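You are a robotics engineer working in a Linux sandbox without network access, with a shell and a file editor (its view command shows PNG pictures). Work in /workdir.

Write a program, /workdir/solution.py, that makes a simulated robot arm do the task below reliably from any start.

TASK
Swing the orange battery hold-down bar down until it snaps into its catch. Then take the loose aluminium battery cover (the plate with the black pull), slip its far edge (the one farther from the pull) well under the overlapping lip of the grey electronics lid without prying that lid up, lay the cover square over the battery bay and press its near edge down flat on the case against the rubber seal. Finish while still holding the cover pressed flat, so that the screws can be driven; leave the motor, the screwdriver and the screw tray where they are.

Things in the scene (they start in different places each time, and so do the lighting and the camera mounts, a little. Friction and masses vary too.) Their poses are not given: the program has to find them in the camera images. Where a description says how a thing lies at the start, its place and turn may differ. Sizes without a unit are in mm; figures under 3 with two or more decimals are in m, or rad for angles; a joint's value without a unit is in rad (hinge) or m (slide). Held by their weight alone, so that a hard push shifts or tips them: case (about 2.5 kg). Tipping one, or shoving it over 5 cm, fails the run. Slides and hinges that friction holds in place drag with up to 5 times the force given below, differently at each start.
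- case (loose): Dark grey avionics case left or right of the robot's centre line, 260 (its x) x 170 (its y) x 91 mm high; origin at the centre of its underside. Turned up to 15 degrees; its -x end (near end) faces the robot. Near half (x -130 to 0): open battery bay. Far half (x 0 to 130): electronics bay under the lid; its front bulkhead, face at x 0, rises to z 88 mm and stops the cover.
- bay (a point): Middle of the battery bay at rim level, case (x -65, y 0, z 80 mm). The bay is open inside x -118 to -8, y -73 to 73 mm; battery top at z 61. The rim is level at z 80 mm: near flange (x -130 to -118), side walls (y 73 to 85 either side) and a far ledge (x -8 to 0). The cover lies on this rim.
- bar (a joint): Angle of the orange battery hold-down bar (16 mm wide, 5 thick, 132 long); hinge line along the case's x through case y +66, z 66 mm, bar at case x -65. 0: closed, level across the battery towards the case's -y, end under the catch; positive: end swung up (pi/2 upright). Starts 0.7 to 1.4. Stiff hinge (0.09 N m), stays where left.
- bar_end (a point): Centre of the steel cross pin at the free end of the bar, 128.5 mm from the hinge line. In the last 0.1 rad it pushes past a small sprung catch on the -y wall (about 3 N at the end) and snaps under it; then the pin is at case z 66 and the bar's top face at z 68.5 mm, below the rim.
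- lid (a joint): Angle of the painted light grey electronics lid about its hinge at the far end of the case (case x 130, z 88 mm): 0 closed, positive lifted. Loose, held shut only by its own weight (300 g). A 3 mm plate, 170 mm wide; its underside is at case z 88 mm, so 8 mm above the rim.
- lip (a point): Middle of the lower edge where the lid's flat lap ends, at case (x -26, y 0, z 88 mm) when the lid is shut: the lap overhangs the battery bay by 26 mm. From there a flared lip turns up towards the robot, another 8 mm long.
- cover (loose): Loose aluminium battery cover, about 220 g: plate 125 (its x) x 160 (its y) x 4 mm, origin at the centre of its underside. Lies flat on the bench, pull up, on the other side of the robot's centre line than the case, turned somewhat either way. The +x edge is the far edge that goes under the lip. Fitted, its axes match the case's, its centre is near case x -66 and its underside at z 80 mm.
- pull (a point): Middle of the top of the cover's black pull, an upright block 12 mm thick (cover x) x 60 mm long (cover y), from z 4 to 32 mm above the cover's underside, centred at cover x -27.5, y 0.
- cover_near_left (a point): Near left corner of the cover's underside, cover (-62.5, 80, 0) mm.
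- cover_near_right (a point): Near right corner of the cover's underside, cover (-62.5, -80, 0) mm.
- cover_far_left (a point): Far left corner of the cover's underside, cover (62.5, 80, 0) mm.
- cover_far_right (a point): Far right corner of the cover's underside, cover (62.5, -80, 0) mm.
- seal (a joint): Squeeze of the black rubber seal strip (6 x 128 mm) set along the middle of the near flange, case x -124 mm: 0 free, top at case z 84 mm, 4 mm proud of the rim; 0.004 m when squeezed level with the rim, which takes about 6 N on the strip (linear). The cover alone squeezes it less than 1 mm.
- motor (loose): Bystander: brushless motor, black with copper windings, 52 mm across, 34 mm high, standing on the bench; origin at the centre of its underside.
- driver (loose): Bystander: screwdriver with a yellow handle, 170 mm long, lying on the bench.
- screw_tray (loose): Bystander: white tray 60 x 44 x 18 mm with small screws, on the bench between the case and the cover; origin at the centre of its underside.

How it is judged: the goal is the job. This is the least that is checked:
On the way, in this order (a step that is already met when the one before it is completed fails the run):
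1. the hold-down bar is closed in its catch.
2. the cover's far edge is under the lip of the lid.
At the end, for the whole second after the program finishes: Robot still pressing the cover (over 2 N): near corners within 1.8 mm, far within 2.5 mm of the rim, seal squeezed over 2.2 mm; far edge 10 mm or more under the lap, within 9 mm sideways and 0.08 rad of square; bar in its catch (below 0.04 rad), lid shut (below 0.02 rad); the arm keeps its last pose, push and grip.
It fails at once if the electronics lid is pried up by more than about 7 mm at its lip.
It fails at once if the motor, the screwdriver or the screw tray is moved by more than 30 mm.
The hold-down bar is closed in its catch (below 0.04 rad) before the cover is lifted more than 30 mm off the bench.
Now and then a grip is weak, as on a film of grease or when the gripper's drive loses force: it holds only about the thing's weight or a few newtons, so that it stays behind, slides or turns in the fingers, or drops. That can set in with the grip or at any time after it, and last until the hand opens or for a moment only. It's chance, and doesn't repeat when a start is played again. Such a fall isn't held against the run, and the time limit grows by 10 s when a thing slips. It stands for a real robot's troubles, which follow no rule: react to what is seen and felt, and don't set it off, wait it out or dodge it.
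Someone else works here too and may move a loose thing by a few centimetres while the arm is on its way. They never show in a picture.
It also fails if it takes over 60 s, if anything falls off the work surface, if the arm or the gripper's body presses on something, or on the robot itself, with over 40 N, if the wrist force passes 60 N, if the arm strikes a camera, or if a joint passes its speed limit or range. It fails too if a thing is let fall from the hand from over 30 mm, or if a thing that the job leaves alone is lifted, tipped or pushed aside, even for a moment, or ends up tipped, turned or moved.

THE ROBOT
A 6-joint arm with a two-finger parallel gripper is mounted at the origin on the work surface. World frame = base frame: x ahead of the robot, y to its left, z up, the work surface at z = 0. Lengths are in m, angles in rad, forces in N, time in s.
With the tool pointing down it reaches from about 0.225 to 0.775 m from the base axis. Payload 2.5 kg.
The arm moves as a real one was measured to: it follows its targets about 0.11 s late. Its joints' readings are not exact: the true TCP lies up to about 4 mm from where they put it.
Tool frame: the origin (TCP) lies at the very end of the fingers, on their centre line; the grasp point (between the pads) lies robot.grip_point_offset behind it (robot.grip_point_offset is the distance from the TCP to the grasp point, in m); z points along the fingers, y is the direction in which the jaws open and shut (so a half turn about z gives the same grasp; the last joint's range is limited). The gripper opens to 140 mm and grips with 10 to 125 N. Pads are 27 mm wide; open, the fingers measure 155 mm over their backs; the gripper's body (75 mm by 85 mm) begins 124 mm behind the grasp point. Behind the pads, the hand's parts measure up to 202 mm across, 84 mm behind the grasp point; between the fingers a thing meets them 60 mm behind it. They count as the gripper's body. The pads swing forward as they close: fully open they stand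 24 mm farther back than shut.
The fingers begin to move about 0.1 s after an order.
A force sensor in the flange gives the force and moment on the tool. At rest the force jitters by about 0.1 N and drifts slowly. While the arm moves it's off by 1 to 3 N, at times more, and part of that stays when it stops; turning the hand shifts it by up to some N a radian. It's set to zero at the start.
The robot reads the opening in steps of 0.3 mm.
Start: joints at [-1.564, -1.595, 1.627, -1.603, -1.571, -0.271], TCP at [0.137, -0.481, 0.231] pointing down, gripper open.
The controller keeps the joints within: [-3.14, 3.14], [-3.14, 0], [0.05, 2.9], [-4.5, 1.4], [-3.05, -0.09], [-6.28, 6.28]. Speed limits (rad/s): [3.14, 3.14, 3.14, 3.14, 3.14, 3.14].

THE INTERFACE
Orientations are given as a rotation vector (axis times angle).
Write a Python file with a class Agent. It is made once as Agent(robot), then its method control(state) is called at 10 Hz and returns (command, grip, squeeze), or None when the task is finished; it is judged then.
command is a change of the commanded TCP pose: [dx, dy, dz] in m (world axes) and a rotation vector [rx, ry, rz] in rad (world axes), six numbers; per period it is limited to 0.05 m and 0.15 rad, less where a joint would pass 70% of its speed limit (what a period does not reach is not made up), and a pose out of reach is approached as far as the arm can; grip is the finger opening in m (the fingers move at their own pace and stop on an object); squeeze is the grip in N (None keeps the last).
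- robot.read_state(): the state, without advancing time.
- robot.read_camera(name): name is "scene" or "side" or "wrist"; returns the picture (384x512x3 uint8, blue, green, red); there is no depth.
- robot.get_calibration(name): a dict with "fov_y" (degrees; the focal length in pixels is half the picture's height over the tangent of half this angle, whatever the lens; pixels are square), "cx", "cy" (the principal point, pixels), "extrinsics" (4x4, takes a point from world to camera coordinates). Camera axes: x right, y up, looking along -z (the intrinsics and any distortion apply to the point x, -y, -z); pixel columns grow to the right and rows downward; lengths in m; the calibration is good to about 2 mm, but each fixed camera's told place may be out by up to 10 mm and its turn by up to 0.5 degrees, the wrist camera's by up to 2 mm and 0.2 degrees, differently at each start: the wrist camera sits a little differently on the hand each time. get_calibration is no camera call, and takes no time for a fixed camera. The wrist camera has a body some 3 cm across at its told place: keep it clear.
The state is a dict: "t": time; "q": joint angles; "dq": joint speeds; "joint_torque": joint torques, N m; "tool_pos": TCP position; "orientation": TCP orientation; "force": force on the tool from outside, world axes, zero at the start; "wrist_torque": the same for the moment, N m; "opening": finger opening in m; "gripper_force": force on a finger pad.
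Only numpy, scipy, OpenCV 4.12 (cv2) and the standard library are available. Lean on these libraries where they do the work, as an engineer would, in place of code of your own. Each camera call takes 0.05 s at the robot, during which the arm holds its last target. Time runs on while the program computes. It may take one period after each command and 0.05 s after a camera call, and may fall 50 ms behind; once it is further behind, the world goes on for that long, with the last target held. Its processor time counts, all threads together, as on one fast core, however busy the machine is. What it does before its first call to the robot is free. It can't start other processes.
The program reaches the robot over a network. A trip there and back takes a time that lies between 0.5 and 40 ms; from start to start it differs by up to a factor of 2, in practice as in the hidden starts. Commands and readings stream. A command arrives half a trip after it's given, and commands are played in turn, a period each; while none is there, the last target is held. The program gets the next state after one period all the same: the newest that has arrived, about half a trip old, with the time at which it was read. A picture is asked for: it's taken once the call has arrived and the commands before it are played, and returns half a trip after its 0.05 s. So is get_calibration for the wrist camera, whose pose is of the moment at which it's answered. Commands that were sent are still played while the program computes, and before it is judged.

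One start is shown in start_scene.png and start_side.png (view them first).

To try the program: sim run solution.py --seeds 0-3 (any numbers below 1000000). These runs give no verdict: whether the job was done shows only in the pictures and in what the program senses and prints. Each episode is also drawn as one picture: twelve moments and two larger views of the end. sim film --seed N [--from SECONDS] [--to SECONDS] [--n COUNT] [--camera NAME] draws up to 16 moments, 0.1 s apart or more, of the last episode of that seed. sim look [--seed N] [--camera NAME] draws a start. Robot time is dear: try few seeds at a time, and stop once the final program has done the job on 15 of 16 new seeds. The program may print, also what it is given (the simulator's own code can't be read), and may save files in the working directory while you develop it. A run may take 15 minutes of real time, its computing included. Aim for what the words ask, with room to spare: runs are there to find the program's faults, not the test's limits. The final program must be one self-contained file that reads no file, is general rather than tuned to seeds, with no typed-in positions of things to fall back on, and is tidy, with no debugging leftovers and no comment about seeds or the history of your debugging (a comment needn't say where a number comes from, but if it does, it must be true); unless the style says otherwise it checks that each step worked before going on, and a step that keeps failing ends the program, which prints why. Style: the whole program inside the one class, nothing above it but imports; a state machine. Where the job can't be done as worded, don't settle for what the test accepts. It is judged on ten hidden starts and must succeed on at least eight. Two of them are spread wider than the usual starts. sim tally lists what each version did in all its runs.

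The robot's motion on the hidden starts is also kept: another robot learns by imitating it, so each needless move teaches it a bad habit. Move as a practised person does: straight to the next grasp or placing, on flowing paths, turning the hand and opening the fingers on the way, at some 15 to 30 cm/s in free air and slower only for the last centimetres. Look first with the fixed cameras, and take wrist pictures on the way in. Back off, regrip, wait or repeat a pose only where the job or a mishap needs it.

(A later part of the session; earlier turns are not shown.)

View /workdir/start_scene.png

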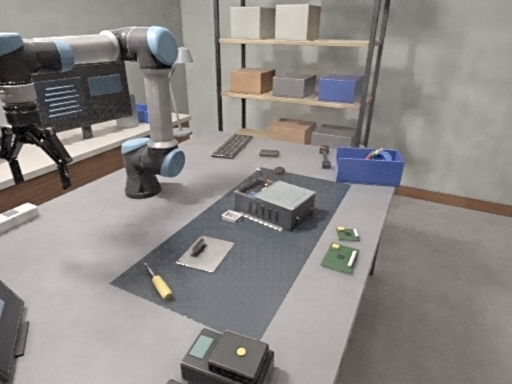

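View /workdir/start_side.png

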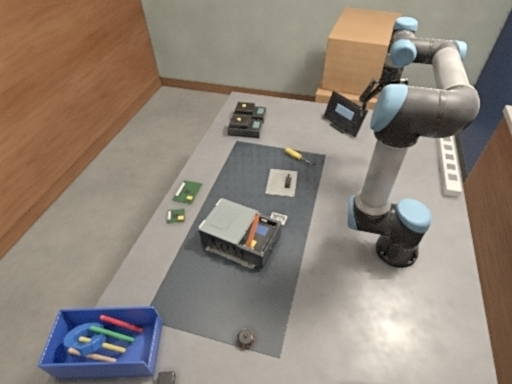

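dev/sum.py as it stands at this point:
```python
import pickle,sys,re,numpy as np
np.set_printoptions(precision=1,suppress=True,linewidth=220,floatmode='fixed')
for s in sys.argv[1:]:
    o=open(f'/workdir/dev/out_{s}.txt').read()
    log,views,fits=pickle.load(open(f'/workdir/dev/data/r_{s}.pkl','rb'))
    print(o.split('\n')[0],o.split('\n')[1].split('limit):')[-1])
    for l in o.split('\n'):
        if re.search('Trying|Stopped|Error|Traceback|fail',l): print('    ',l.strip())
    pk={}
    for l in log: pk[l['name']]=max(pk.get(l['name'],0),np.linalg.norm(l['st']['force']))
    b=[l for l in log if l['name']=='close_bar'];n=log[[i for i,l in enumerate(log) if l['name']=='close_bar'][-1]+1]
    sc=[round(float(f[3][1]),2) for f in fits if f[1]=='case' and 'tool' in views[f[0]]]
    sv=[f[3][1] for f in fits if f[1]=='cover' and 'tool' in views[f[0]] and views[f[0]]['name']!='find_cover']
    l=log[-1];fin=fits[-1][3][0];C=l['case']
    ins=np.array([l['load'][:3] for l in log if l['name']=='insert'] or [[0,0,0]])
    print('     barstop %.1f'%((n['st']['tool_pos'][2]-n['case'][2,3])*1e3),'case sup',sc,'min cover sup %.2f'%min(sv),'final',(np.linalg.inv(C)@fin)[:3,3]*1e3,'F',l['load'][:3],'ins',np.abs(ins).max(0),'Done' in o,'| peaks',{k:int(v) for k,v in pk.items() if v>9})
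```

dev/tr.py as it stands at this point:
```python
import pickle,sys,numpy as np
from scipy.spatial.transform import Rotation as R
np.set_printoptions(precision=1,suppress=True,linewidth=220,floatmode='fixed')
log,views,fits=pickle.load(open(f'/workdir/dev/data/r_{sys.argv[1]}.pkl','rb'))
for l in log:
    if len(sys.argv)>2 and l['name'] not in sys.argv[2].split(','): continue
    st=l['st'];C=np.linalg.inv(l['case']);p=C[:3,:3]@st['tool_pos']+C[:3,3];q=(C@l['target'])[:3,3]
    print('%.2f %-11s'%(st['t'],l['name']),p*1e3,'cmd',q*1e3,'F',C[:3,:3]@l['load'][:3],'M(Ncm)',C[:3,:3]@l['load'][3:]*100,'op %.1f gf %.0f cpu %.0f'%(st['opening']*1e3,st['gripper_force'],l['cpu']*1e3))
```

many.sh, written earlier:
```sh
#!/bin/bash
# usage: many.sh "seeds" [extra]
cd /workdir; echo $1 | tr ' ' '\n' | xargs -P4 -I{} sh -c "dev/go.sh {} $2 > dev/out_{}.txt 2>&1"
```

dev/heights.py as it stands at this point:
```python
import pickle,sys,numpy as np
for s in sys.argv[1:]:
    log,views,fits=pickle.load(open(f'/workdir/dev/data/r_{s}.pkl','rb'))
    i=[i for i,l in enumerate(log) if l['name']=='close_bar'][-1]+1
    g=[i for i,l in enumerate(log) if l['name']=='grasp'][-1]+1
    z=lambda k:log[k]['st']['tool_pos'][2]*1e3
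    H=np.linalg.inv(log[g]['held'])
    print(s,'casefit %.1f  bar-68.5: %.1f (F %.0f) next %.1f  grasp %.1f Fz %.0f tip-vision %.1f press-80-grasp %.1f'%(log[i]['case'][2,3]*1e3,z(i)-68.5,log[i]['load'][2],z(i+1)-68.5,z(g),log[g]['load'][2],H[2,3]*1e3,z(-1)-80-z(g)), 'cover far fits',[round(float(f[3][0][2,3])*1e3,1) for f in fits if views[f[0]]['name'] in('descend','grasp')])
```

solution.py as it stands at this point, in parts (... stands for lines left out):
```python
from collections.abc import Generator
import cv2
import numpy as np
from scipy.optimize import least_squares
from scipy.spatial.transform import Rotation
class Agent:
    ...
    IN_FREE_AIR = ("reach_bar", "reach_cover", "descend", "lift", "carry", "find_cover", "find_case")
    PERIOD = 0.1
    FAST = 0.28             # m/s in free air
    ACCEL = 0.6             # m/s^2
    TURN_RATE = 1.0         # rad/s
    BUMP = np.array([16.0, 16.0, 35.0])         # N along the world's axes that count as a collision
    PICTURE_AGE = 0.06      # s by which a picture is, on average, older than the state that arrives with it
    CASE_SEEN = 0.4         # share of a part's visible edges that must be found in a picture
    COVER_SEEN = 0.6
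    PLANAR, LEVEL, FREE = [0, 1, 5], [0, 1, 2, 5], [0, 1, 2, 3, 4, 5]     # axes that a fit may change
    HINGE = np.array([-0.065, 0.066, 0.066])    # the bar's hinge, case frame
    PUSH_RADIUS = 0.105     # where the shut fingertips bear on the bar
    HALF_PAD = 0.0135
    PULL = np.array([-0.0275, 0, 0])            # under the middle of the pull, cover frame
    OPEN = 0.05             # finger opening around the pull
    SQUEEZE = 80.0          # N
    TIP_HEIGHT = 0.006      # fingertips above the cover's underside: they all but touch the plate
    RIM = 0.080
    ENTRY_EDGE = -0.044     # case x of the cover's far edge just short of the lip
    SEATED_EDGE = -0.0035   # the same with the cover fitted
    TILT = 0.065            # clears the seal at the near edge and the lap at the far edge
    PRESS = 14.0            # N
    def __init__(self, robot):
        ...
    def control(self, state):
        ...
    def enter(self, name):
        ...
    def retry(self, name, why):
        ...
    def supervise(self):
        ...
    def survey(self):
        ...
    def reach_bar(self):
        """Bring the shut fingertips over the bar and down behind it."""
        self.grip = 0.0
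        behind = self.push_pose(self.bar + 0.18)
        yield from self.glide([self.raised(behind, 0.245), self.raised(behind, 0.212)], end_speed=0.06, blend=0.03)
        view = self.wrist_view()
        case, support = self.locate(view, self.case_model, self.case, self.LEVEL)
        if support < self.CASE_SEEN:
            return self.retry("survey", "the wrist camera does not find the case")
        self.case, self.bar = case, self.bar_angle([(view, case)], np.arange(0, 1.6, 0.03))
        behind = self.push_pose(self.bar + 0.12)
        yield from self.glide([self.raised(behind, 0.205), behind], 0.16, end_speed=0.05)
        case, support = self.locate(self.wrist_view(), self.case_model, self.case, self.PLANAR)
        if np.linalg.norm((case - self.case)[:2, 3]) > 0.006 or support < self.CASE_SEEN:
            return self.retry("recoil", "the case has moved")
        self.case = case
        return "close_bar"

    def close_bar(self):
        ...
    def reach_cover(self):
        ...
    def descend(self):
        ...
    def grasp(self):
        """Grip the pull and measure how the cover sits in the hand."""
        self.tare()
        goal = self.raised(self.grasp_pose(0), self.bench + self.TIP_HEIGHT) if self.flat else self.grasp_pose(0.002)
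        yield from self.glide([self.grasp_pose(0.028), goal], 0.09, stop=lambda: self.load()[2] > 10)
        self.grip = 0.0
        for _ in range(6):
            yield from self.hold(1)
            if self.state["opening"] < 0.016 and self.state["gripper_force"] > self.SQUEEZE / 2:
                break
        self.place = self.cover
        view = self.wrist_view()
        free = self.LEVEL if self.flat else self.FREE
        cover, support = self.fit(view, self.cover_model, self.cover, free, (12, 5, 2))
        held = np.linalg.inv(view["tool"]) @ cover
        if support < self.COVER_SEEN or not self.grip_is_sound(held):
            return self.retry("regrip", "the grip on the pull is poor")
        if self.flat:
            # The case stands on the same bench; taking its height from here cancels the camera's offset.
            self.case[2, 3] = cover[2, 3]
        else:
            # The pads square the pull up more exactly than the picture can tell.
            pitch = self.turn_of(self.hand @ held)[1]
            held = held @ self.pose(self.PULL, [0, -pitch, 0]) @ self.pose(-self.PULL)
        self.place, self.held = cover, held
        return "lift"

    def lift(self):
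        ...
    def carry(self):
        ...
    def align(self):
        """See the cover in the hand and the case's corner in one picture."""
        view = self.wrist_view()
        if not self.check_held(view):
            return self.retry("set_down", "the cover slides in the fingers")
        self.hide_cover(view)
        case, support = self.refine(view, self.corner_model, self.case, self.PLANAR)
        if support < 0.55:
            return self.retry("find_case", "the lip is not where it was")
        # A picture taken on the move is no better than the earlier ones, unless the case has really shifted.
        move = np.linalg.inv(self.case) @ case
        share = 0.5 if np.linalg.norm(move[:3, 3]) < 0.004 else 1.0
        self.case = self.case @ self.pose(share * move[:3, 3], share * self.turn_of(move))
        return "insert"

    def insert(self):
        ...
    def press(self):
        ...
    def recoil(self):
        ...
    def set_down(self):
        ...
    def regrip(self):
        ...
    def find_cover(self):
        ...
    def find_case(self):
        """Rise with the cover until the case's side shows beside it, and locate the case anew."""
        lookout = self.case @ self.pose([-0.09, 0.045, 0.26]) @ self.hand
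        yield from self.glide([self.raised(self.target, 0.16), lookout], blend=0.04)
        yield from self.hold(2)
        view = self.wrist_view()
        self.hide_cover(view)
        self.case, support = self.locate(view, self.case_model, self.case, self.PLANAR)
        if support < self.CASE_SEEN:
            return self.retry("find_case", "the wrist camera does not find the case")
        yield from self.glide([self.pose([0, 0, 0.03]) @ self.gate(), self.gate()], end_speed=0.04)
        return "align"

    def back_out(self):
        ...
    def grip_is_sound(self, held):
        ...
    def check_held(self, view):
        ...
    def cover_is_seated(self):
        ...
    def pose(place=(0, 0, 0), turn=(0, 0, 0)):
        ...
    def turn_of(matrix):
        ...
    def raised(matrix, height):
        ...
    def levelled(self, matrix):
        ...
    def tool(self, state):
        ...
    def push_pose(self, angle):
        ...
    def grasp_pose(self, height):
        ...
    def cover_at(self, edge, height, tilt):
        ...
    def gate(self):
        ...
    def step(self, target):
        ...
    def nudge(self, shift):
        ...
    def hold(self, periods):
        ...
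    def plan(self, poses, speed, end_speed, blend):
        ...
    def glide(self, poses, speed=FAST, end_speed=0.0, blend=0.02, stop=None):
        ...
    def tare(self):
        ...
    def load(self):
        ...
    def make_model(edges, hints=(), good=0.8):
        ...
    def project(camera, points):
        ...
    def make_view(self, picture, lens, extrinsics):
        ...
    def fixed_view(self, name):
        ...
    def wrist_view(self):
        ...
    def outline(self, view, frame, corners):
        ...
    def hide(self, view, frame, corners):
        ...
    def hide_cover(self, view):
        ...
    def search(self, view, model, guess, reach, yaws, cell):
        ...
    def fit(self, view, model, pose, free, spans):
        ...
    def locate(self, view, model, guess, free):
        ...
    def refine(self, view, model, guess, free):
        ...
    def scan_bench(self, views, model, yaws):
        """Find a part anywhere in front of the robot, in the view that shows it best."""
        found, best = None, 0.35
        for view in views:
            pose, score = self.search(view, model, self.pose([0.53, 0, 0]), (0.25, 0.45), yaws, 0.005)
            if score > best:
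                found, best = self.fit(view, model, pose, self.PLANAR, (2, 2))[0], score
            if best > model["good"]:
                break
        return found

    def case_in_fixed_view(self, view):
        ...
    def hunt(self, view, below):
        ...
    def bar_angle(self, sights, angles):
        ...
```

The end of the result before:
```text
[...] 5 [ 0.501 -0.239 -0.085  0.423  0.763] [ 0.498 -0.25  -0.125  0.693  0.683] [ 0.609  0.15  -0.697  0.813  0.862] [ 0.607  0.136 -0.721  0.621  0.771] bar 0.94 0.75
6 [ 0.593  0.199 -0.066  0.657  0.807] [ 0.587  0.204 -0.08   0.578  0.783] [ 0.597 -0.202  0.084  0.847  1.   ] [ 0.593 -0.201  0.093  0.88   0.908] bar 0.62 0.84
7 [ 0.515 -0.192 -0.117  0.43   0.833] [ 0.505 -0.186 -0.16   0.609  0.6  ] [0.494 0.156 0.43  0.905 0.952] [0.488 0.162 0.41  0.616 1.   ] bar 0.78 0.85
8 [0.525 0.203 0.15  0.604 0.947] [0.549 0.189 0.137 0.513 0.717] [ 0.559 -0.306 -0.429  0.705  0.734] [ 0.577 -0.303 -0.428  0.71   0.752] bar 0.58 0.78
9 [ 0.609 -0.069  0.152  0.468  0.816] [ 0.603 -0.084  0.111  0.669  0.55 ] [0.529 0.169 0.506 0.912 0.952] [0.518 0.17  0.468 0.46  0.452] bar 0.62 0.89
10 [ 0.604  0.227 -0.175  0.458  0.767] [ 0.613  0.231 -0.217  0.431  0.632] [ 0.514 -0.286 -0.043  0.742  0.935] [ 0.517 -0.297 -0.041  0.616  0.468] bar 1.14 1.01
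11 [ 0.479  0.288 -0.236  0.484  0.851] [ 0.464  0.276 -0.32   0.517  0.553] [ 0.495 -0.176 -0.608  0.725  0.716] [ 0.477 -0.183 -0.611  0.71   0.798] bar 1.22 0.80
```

```bash
cd /workdir; sed -i 's/found, best = None, 0.35/found, best = None, 0.25/; s/good=0.5)/good=0.38)/; s/good=0.8)/good=0.6)/' solution.py; python3 - <<'E'
import pickle,numpy as np,sys
sys.path.insert(0,'/workdir');from solution import Agent
A=Agent(None);np.set_printoptions(precision=1,suppress=True)
for s in range(21,26):
    log,views,fits=pickle.load(open(f'/workdir/dev/data/r_{s}.pkl','rb'))
    v=[v for v in views if v['name']=='align'][0];l=[l for l in log if l['st']['t']==v['t']][0];C=l['case']
    H=v['tool']@l['held'];c=[l for l in log if l['name']=='carry'][0];d=(np.linalg.inv(C)@c['target'])[:2,3]-[-.14,0]
    print(s,'from',d*1e3,'far edge',(np.linalg.inv(C)@H@[.0625,0,0,1])[:3]*1e3,'gap px %.1f'%(A.project(v['camera']@H,np.array([.063,-.04,.004]))[0]-A.project(v['camera']@C,np.array([-.0335,-.04,.094]))[0]))
E
```

```text
21 from [ 101.5 -222. ] far edge [-49.9  -3.6 105.9] gap px 15.7
22 from [224.2 327.8] far edge [-49.4   1.8 106.1] gap px 15.1
23 from [ 197.7 -255.8] far edge [-49.6  -2.9 106.5] gap px 14.3
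24 from [129.9 266.2] far edge [-49.    2.4 106.4] gap px 14.2
25 from [ 186.8 -311.1] far edge [-49.5  -3.1 106. ] gap px 14.4
```

```bash
cd /workdir; awk 'length>120{print FILENAME": "FNR" "length}' solution.py; md5sum solution.py; sim run solution.py --seeds 100-107 2>&1 | tee dev/final_a.txt
```

```text
532e02e64f32d40cb2f264b5bbd79907  solution.py
seed 100: ran (17.97 s, 0.11 s of it while the program computed)
  peaks (forces smoothed over 0.04 s; joint_speed as a share of its limit): {'wrist_N': 16.95, 'joint_speed': 0.36}
  printed:
    Done: the bar is latched and the cover is held flat under the lip.
seed 101: ran (15.08 s, 0.11 s of it while the program computed)
  peaks (forces smoothed over 0.04 s; joint_speed as a share of its limit): {'wrist_N': 16.07, 'joint_speed': 0.27}
  printed:
    Done: the bar is latched and the cover is held flat under the lip.
seed 102: ran (21.36 s, 0.11 s of it while the program computed)
  peaks (forces smoothed over 0.04 s; joint_speed as a share of its limit): {'wrist_N': 16.14, 'joint_speed': 0.36}; upsets: ['cover was moved 26 mm at 7.5 s']
  printed:
    Trying again: the grip has gone weak.
    Trying again: the grip has gone weak.
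    Done: the bar is latched and the cover is held flat under the lip.
seed 103: ran (16.06 s, 0.11 s of it while the program computed)
  peaks (forces smoothed over 0.04 s; joint_speed as a share of its limit): {'wrist_N': 12.43, 'joint_speed': 0.22}; upsets: ['cover was moved 18 mm at 6.7 s']
  printed:
    Done: the bar is latched and the cover is held flat under the lip.
seed 104: ran (17.12 s, 0.08 s of it while the program computed)
  peaks (forces smoothed over 0.04 s; joint_speed as a share of its limit): {'wrist_N': 17.01, 'joint_speed': 0.32}
  printed:
    Done: the bar is latched and the cover is held flat under the lip.
seed 105: ran (19.86 s, 0.1 s of it while the program computed)
  peaks (forces smoothed over 0.04 s; joint_speed as a share of its limit): {'wrist_N': 13.13, 'joint_speed': 0.31}; upsets: ['cover was moved 29 mm at 7.5 s']
  printed:
    Trying again: the grip has gone weak.
    Done: the bar is latched and the cover is held flat under the lip.
seed 106: ran (15.45 s, 0.12 s of it while the program computed)
  peaks (forces smoothed over 0.04 s; joint_speed as a share of its limit): {'wrist_N': 12.85, 'joint_speed': 0.26}
  printed:
    Done: the bar is latched and the cover is held flat under the lip.
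seed 107: ran (15.57 s, 0.08 s of it while the program computed)
  peaks (forces smoothed over 0.04 s; joint_speed as a share of its limit): {'wrist_N': 21.51, 'joint_speed': 0.28}
  printed:
    Done: the bar is latched and the cover is held flat under the lip.
seed 100 drawn, picture: /workdir/pics/film_58_100.png
seed 101 drawn, picture: /workdir/pics/film_58_101.png
seed 102 drawn, picture: /workdir/pics/film_58_102.png
seed 103 drawn, picture: /workdir/pics/film_58_103.png
seed 104 drawn, picture: /workdir/pics/film_58_104.png
seed 105 drawn, picture: /workdir/pics/film_58_105.png
seed 106 drawn, picture: /workdir/pics/film_58_106.png
seed 107 drawn, picture: /workdir/pics/film_58_107.png
8 run
```

```bash
cd /workdir; cat > dev/ends.py <<'E'
import sys,cv2,numpy as np
ims=[]
for f in sys.argv[1:]:
    im=cv2.imread(f)[675:,:];im=np.hstack([im[:,:450],cv2.resize(im[150:400,720:1020],(540,im.shape[0]))]);cv2.putText(im,f.split('_')[-1][:-4],(150,30),0,1,(0,255,255),2);ims.append(im)
cv2.imwrite('/workdir/dev/ends.png',np.vstack([np.hstack(ims[k:k+2]) for k in range(0,len(ims),2)]))
E
python3 dev/ends.py pics/film_58_10[0-7].png; sim film --seed 102 --from 9.5 --to 19 --n 16 --camera side
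```

View /workdir/dev/ends.png

View /workdir/pics/part_4_102.png

```text
picture: /workdir/pics/part_4_102.png
```

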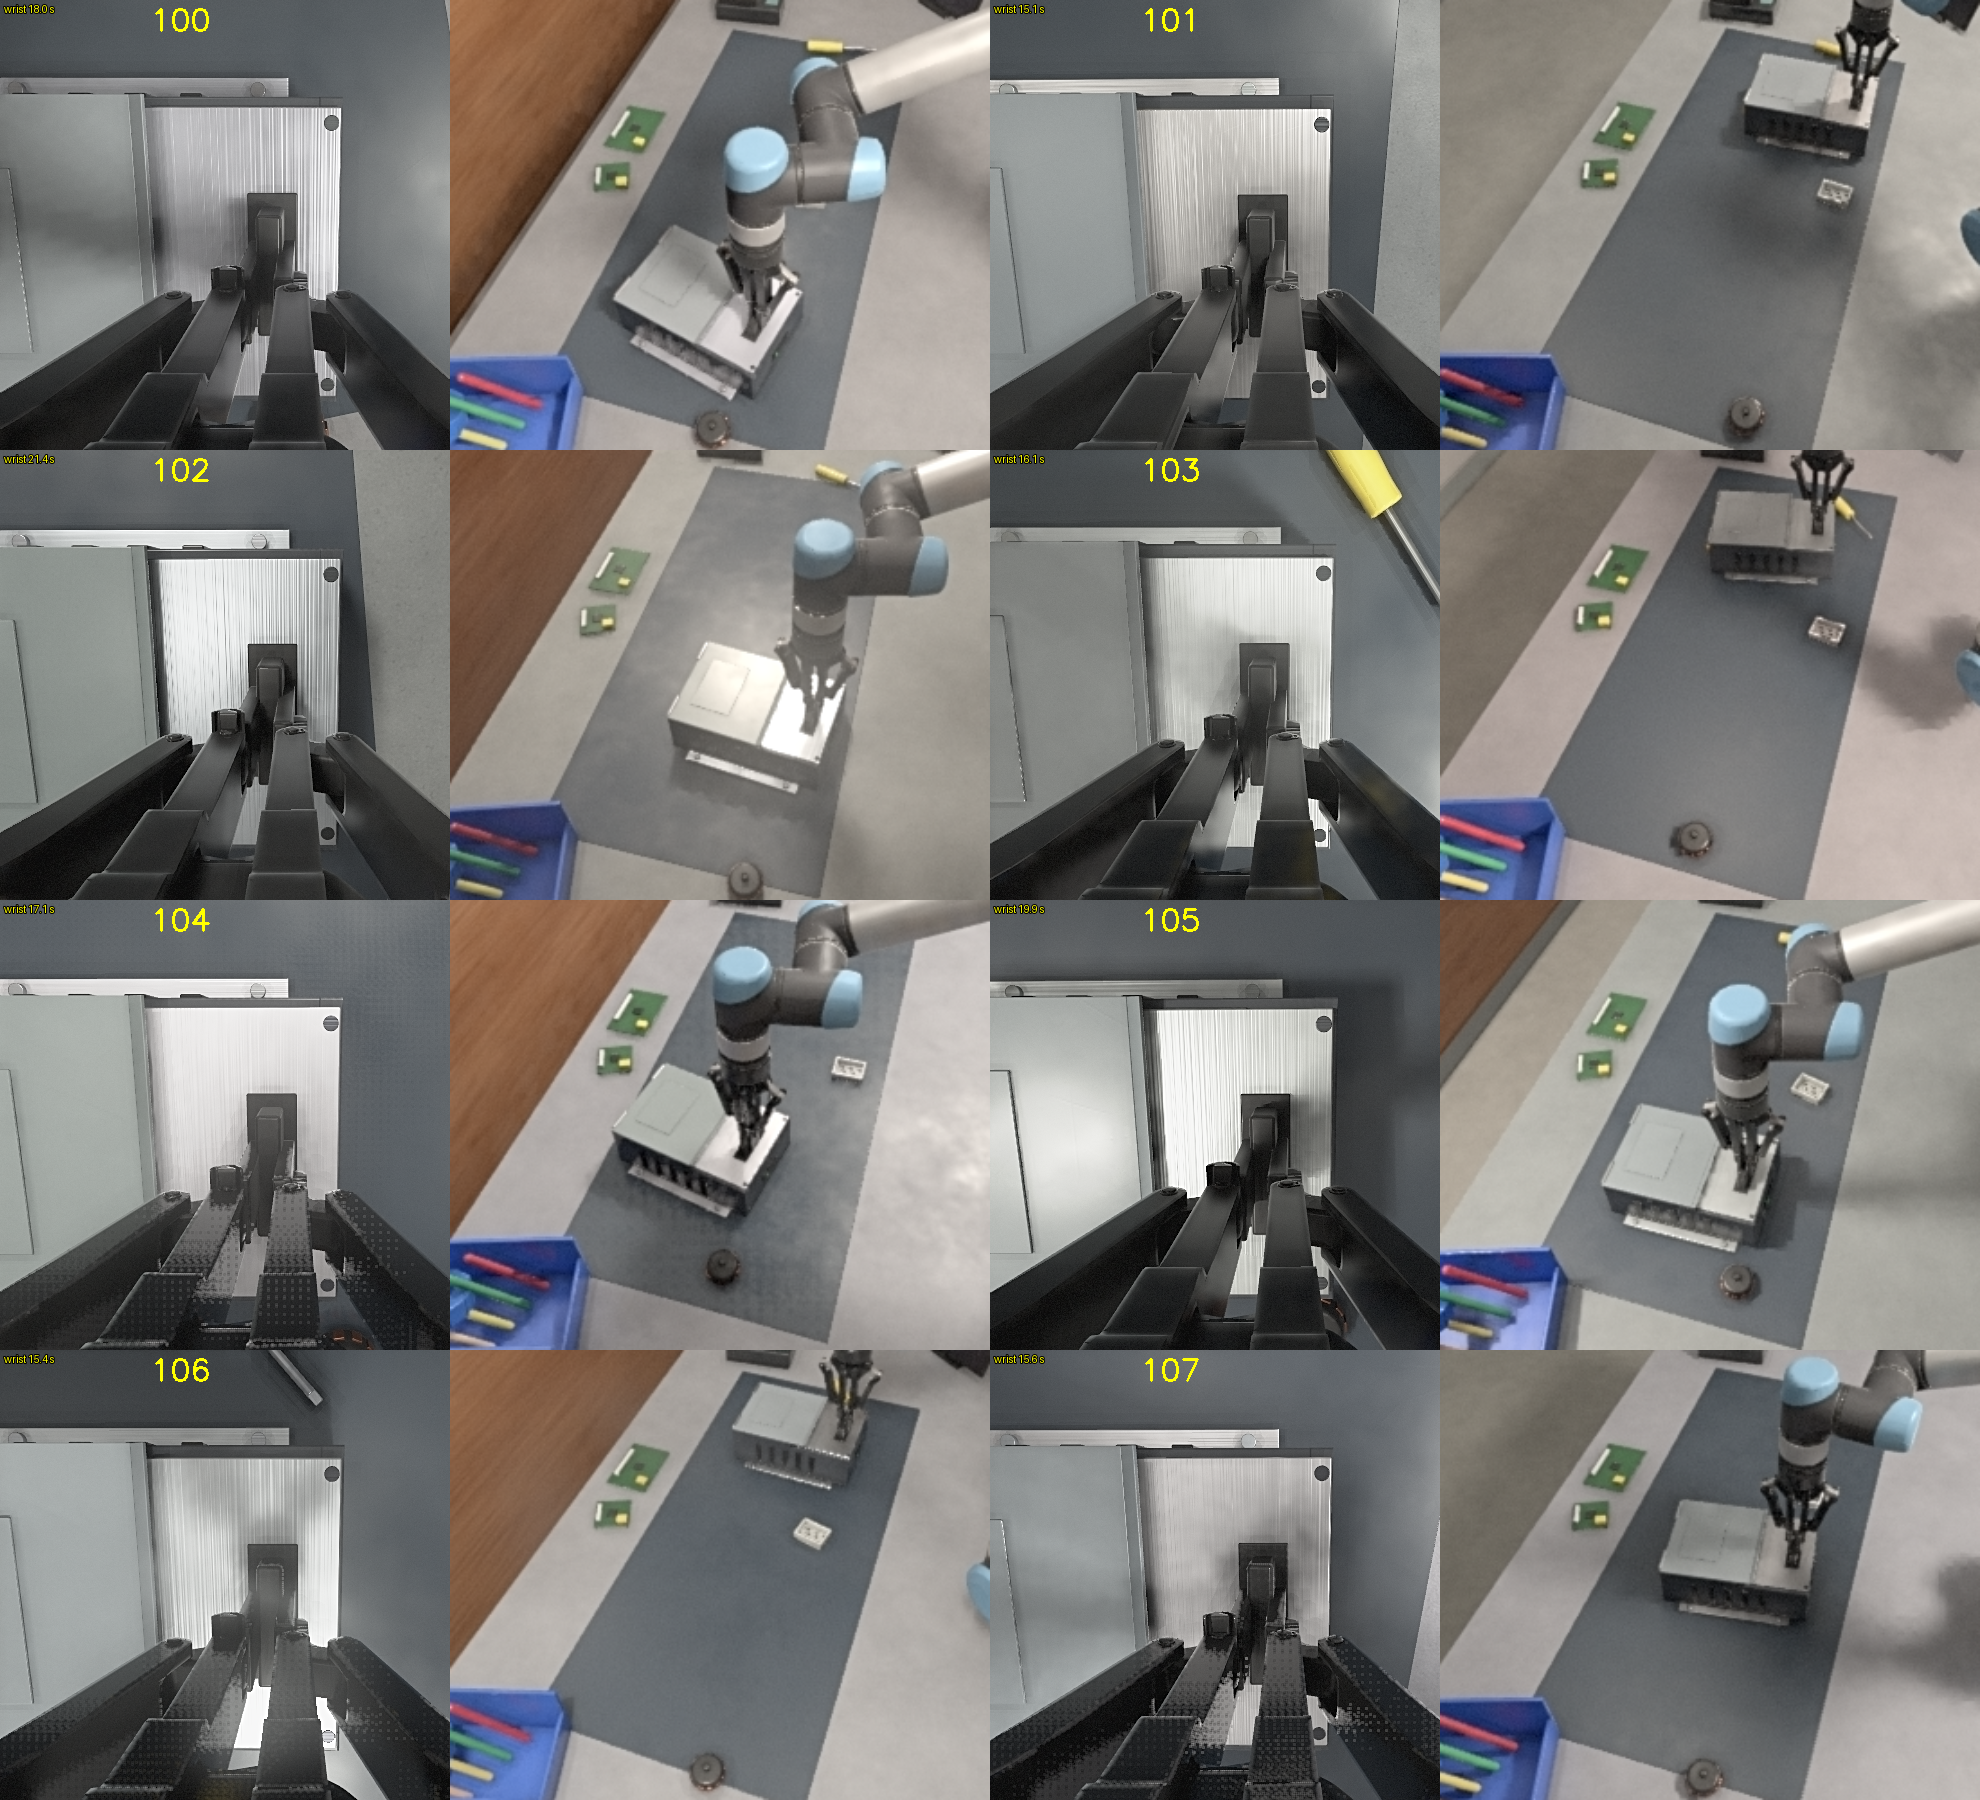

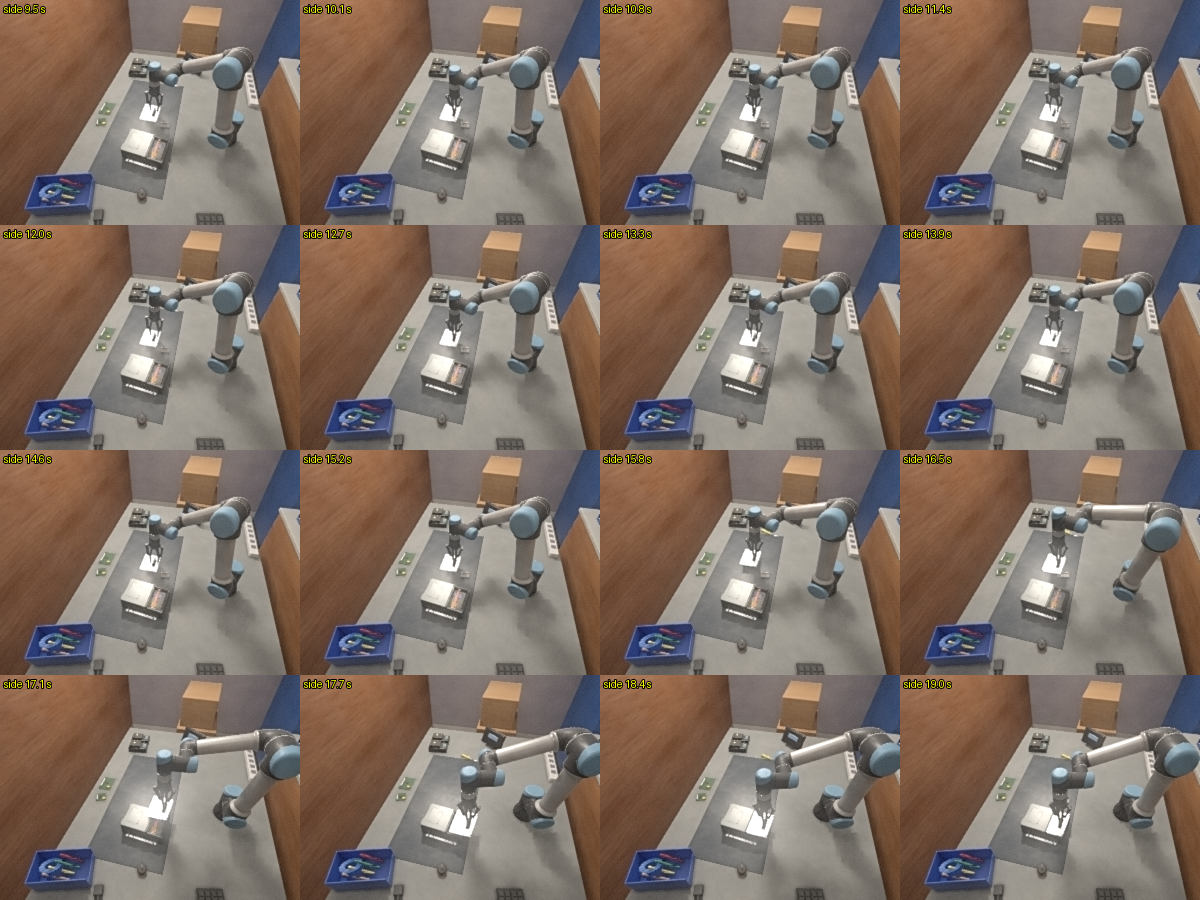

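```bash
cd /workdir; dev/many.sh "102 105"; python3 dev/sum.py 102 105; for s in 102 105; do python3 dev/tr.py $s grasp,lift,set_down | sed -n '8,17p' | sed 's/cmd.*F / F /'; echo; done
```

```text
seed 102: ran (16.5 s, 0.12 s of it while the program computed)  {'wrist_N': 15.98, 'joint_speed': 0.36}; upsets: ['cover was moved 26 mm at 7.6 s']
     barstop 69.5 case sup [0.99, 0.97, 0.59] min cover sup 0.99 final [-66.0   0.1  81.3] F [-4.0 -1.2 15.3] ins [0.9 0.6 0.8] True | peaks {'reach_cover': 15, 'press': 12, None: 13}
seed 105: ran (16.6 s, 0.09 s of it while the program computed)  {'wrist_N': 12.8, 'joint_speed': 0.31}; upsets: ['cover was moved 29 mm at 7.5 s']
     barstop 70.1 case sup [1.0, 1.0, 1.0] min cover sup 0.98 final [-66.0  -0.1  80.7] F [-5.0 -0.8 13.7] ins [0.9 1.7 1.4] True | peaks {'reach_cover': 10, 'grasp': 24, 'press': 12, None: 12}
9.91 grasp       [  59.1 -335.6    8.2]  F [ 0.1  0.6 -0.3] M(Ncm) [-1.4  0.9 -0.5] op 49.8 gf 0 cpu 0
10.01 grasp       [  59.1 -335.6    7.1]  F [-0.2  1.1  0.1] M(Ncm) [-0.7  0.9 -0.7] op 38.0 gf 0 cpu 0
10.11 grasp       [  59.2 -335.6    7.0]  F [-0.0  1.4 -0.0] M(Ncm) [ -2.7 -93.6   0.5] op 13.2 gf 3 cpu 1
10.21 lift        [  59.5 -335.8    8.8]  F [-0.0  1.3  5.0] M(Ncm) [ 6.5 14.7  0.6] op 8.5 gf 79 cpu 21
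10.40 lift        [  59.5 -335.7    8.8]  F [0.6 1.0 0.6] M(Ncm) [ -6.0 -12.3   0.7] op 8.5 gf 79 cpu 0
10.50 lift        [  58.9 -335.5    9.8]  F [ 0.2  0.7 -3.0] M(Ncm) [-1.5  6.9 -0.1] op 8.5 gf 78 cpu 0
10.60 lift        [  58.8 -335.5   14.8]  F [-0.2  0.7 -3.7] M(Ncm) [-1.5  7.4 -1.2] op 8.5 gf 78 cpu 0

9.63 grasp       [ -29.8 -426.7    8.7]  F [-0.3 -1.7 -1.0] M(Ncm) [-0.7  3.1  3.4] op 49.8 gf 0 cpu 0
9.73 grasp       [ -29.8 -426.7    7.7]  F [-0.5 -1.1  0.1] M(Ncm) [-2.2  2.7  2.5] op 35.9 gf 0 cpu 0
9.83 grasp       [ -29.6 -426.7    7.7]  F [-14.6  -3.2  19.7] M(Ncm) [-22.5 336.7  12.2] op 11.2 gf 16 cpu 0
9.93 lift        [ -29.5 -426.9    6.4]  F [-0.6 -1.1  4.6] M(Ncm) [ 0.4 28.0  1.9] op 8.5 gf 79 cpu 20
10.12 lift        [ -29.5 -426.9    6.4]  F [ 0.0 -1.6 -0.6] M(Ncm) [-9.0 -8.0  0.9] op 8.5 gf 78 cpu 0
10.22 lift        [ -30.0 -426.6    7.7]  F [-0.4 -1.1 -2.7] M(Ncm) [-2.8  8.9  3.6] op 8.5 gf 78 cpu 0
10.32 lift        [ -30.0 -426.6   13.0]  F [-0.2 -1.1 -2.7] M(Ncm) [-0.7  6.7  0.1] op 8.5 gf 78 cpu 1
```

```bash
cd /workdir; python3 - <<'E'
import pickle,numpy as np,sys,cv2
sys.path.insert(0,'/workdir');from solution import Agent
A=Agent(None);ims=[]
for s in(102,3):
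    log,views,fits=pickle.load(open(f'/workdir/dev/data/r_{s}.pkl','rb'))
    f=[f for f in fits if f[1]=='case' and views[f[0]]['name']=='align'][0];v=views[f[0]]
    im=cv2.resize(v['picture'][50:300,:220],None,fx=4,fy=4,interpolation=cv2.INTER_CUBIC)
    for u in A.project(v['camera']@f[3][0],A.corner_model['points']): cv2.circle(im,(int((u[0]+.5)*4),int((u[1]-49.5)*4)),2,(0,0,255),-1)
    ims.append(im)
cv2.imwrite('dev/a.png',np.hstack(ims))
E
```

View /workdir/dev/a.png

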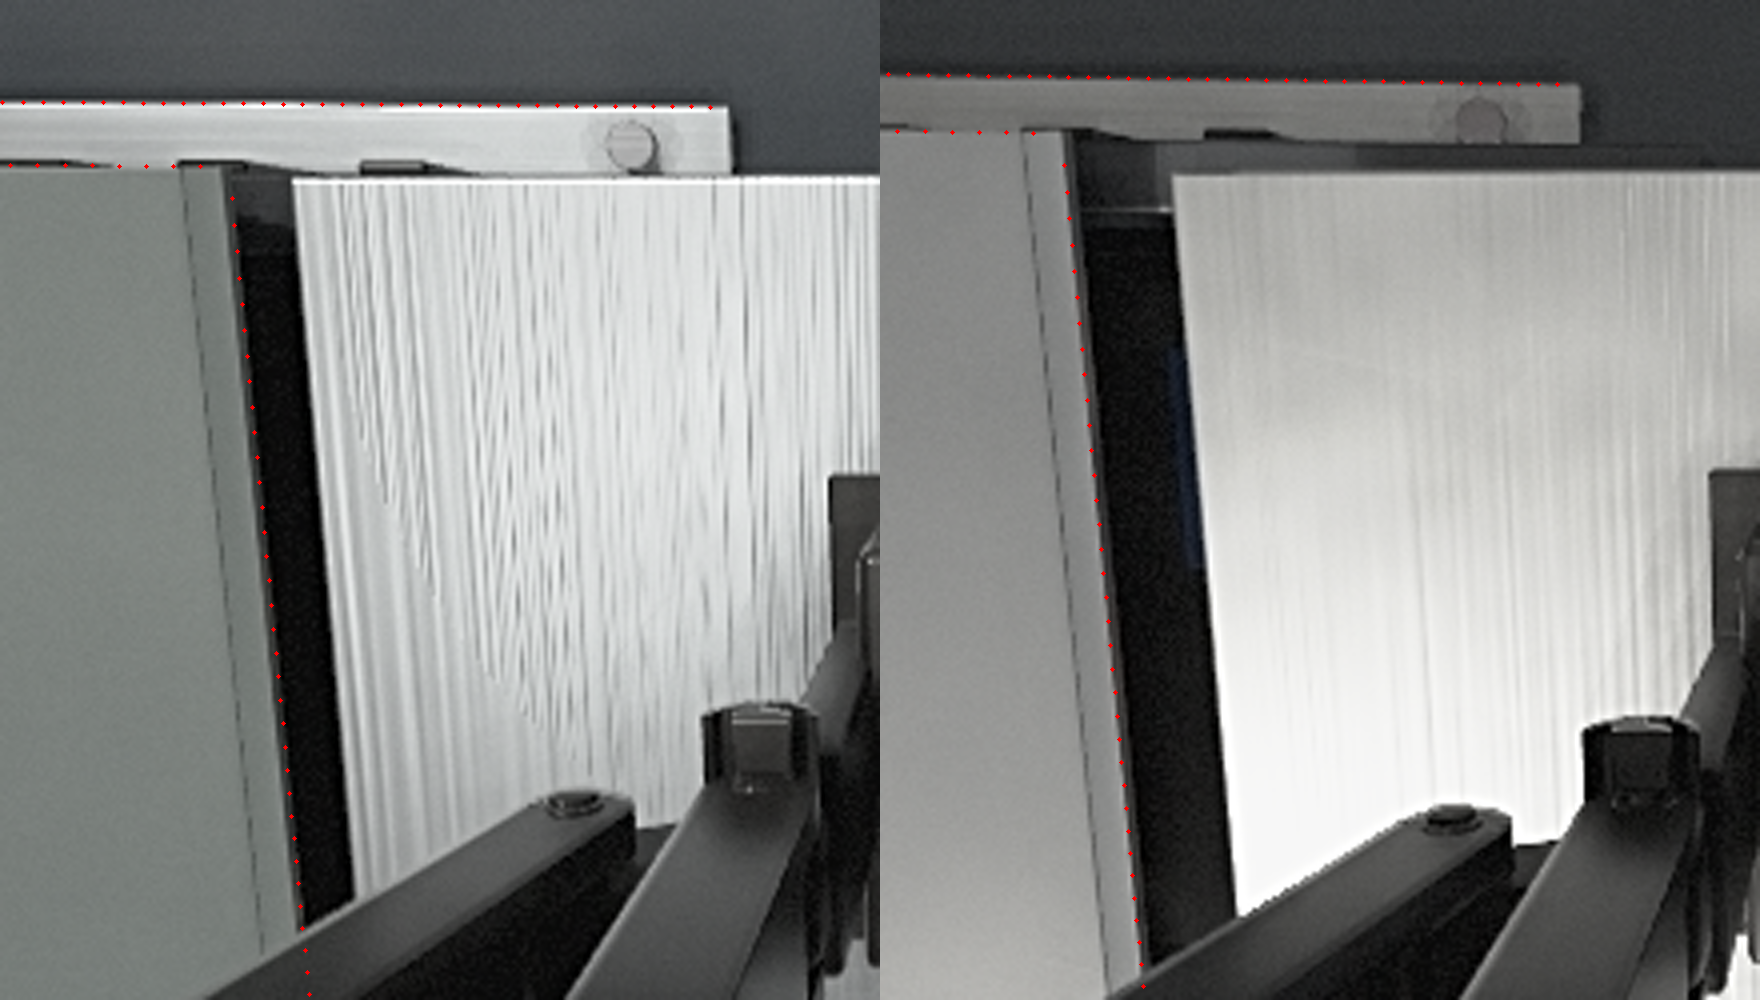

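```bash
cd /workdir; python3 - <<'E'
s=open('solution.py').read()
def rep(a,b):
    global s
    assert s.count(a)==1,(a,s.count(a)); s=s.replace(a,b)
rep("        if support < 0.55:","        if support < self.CASE_SEEN:")
rep('''        view = self.wrist_view()
        self.hide_cover(view)
        self.case, support =''','''        view = self.wrist_view()
        sound = self.check_held(view)
        self.hide_cover(view)
        self.case, support =''')
rep('''self.gate()], end_speed=0.04)
        return "align"
''','''self.gate()], end_speed=0.04)
        return "insert" if sound else "align"
''')
open('solution.py','w').write(s)
E
dev/many.sh "20" dev/shift.py; grep -v "v[0-7] fit\|  bar" dev/out_20.txt | sed -n '1,2p;10,$p'| cut -c1-110; md5sum solution.py; sim run solution.py --seeds 200-207 2>&1 | tee dev/final_a.txt | grep -v "printed\|drawn"
```

```text
seed 20: ran (17.71 s, 0.12 s of it while the program computed)
  peaks (forces smoothed over 0.04 s; joint_speed as a share of its limit): {'wrist_N': 18.83, 'joint_speed': 
       true case [ 530.2 -215.6   -2. ]
    9.48 -> carry
       11.47 v8 fit cover [ 417.1 -195.6  108.6] [0.008 0.065 0.017] sup 1.00 ('held', array([ 0. , -0.1,  0.5
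       11.47 v8 fit case [ 529.9 -207.2   -2. ] [0.    0.    0.013] sup 0.07 
    Trying again: the lip is not where it was.
    11.47 -> find_case
       12.85 v9 fit cover [ 465.5 -153.6  253.1] [0.02  0.001 0.021] sup 1.00 ('held', array([-0.1,  0.1,  0.6
       12.85 v9 fit case [ 530.2 -215.    -2. ] [0.    0.    0.017] sup 1.00 
    14.03 -> insert
    15.12 -> press
       16.32 v10 fit cover [ 464.3 -216.    78.2] [-0.001 -0.001  0.018] sup 1.00 ('held', array([0. , 0.1, 0.
    Done: the bar is latched and the cover is held flat under the lip.
    16.32 -> None
seed 20 drawn, picture: /workdir/pics/film_61_20.png
1 run
f2ce5a1fdfe2a53242838c5d0b7e6ada  solution.py
seed 200: ran (18.0 s, 0.12 s of it while the program computed)
  peaks (forces smoothed over 0.04 s; joint_speed as a share of its limit): {'wrist_N': 19.63, 'joint_speed': 0.36}
    Done: the bar is latched and the cover is held flat under the lip.
seed 201: ran (16.59 s, 0.12 s of it while the program computed)
  peaks (forces smoothed over 0.04 s; joint_speed as a share of its limit): {'wrist_N': 13.71, 'joint_speed': 0.29}
    Done: the bar is latched and the cover is held flat under the lip.
seed 202: ran (16.57 s, 0.09 s of it while the program computed)
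  peaks (forces smoothed over 0.04 s; joint_speed as a share of its limit): {'wrist_N': 17.56, 'joint_speed': 0.39}
    Done: the bar is latched and the cover is held flat under the lip.
seed 203: ran (16.69 s, 0.12 s of it while the program computed)
  peaks (forces smoothed over 0.04 s; joint_speed as a share of its limit): {'wrist_N': 19.46, 'joint_speed': 0.35}; upsets: ['cover was moved 23 mm at 7.2 s']
    Done: the bar is latched and the cover is held flat under the lip.
seed 204: ran (16.19 s, 0.12 s of it while the program computed)
  peaks (forces smoothed over 0.04 s; joint_speed as a share of its limit): {'wrist_N': 14.12, 'joint_speed': 0.33}
    Done: the bar is latched and the cover is held flat under the lip.
seed 205: ran (16.32 s, 0.1 s of it while the program computed)
  peaks (forces smoothed over 0.04 s; joint_speed as a share of its limit): {'wrist_N': 13.23, 'joint_speed': 0.34}; upsets: ['cover was moved 21 mm at 7.8 s']
    Done: the bar is latched and the cover is held flat under the lip.
seed 206: ran (15.43 s, 0.17 s of it while the program computed)
  peaks (forces smoothed over 0.04 s; joint_speed as a share of its limit): {'wrist_N': 13.74, 'joint_speed': 0.4}; upsets: ['cover was moved 22 mm at 7.3 s']
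    Done: the bar is latched and the cover is held flat under the lip.
seed 207: ran (16.79 s, 0.12 s of it while the program computed)
  peaks (forces smoothed over 0.04 s; joint_speed as a share of its limit): {'wrist_N': 15.18, 'joint_speed': 0.31}; upsets: ['cover was moved 16 mm at 7.7 s']
    Done: the bar is latched and the cover is held flat under the lip.
8 run
```

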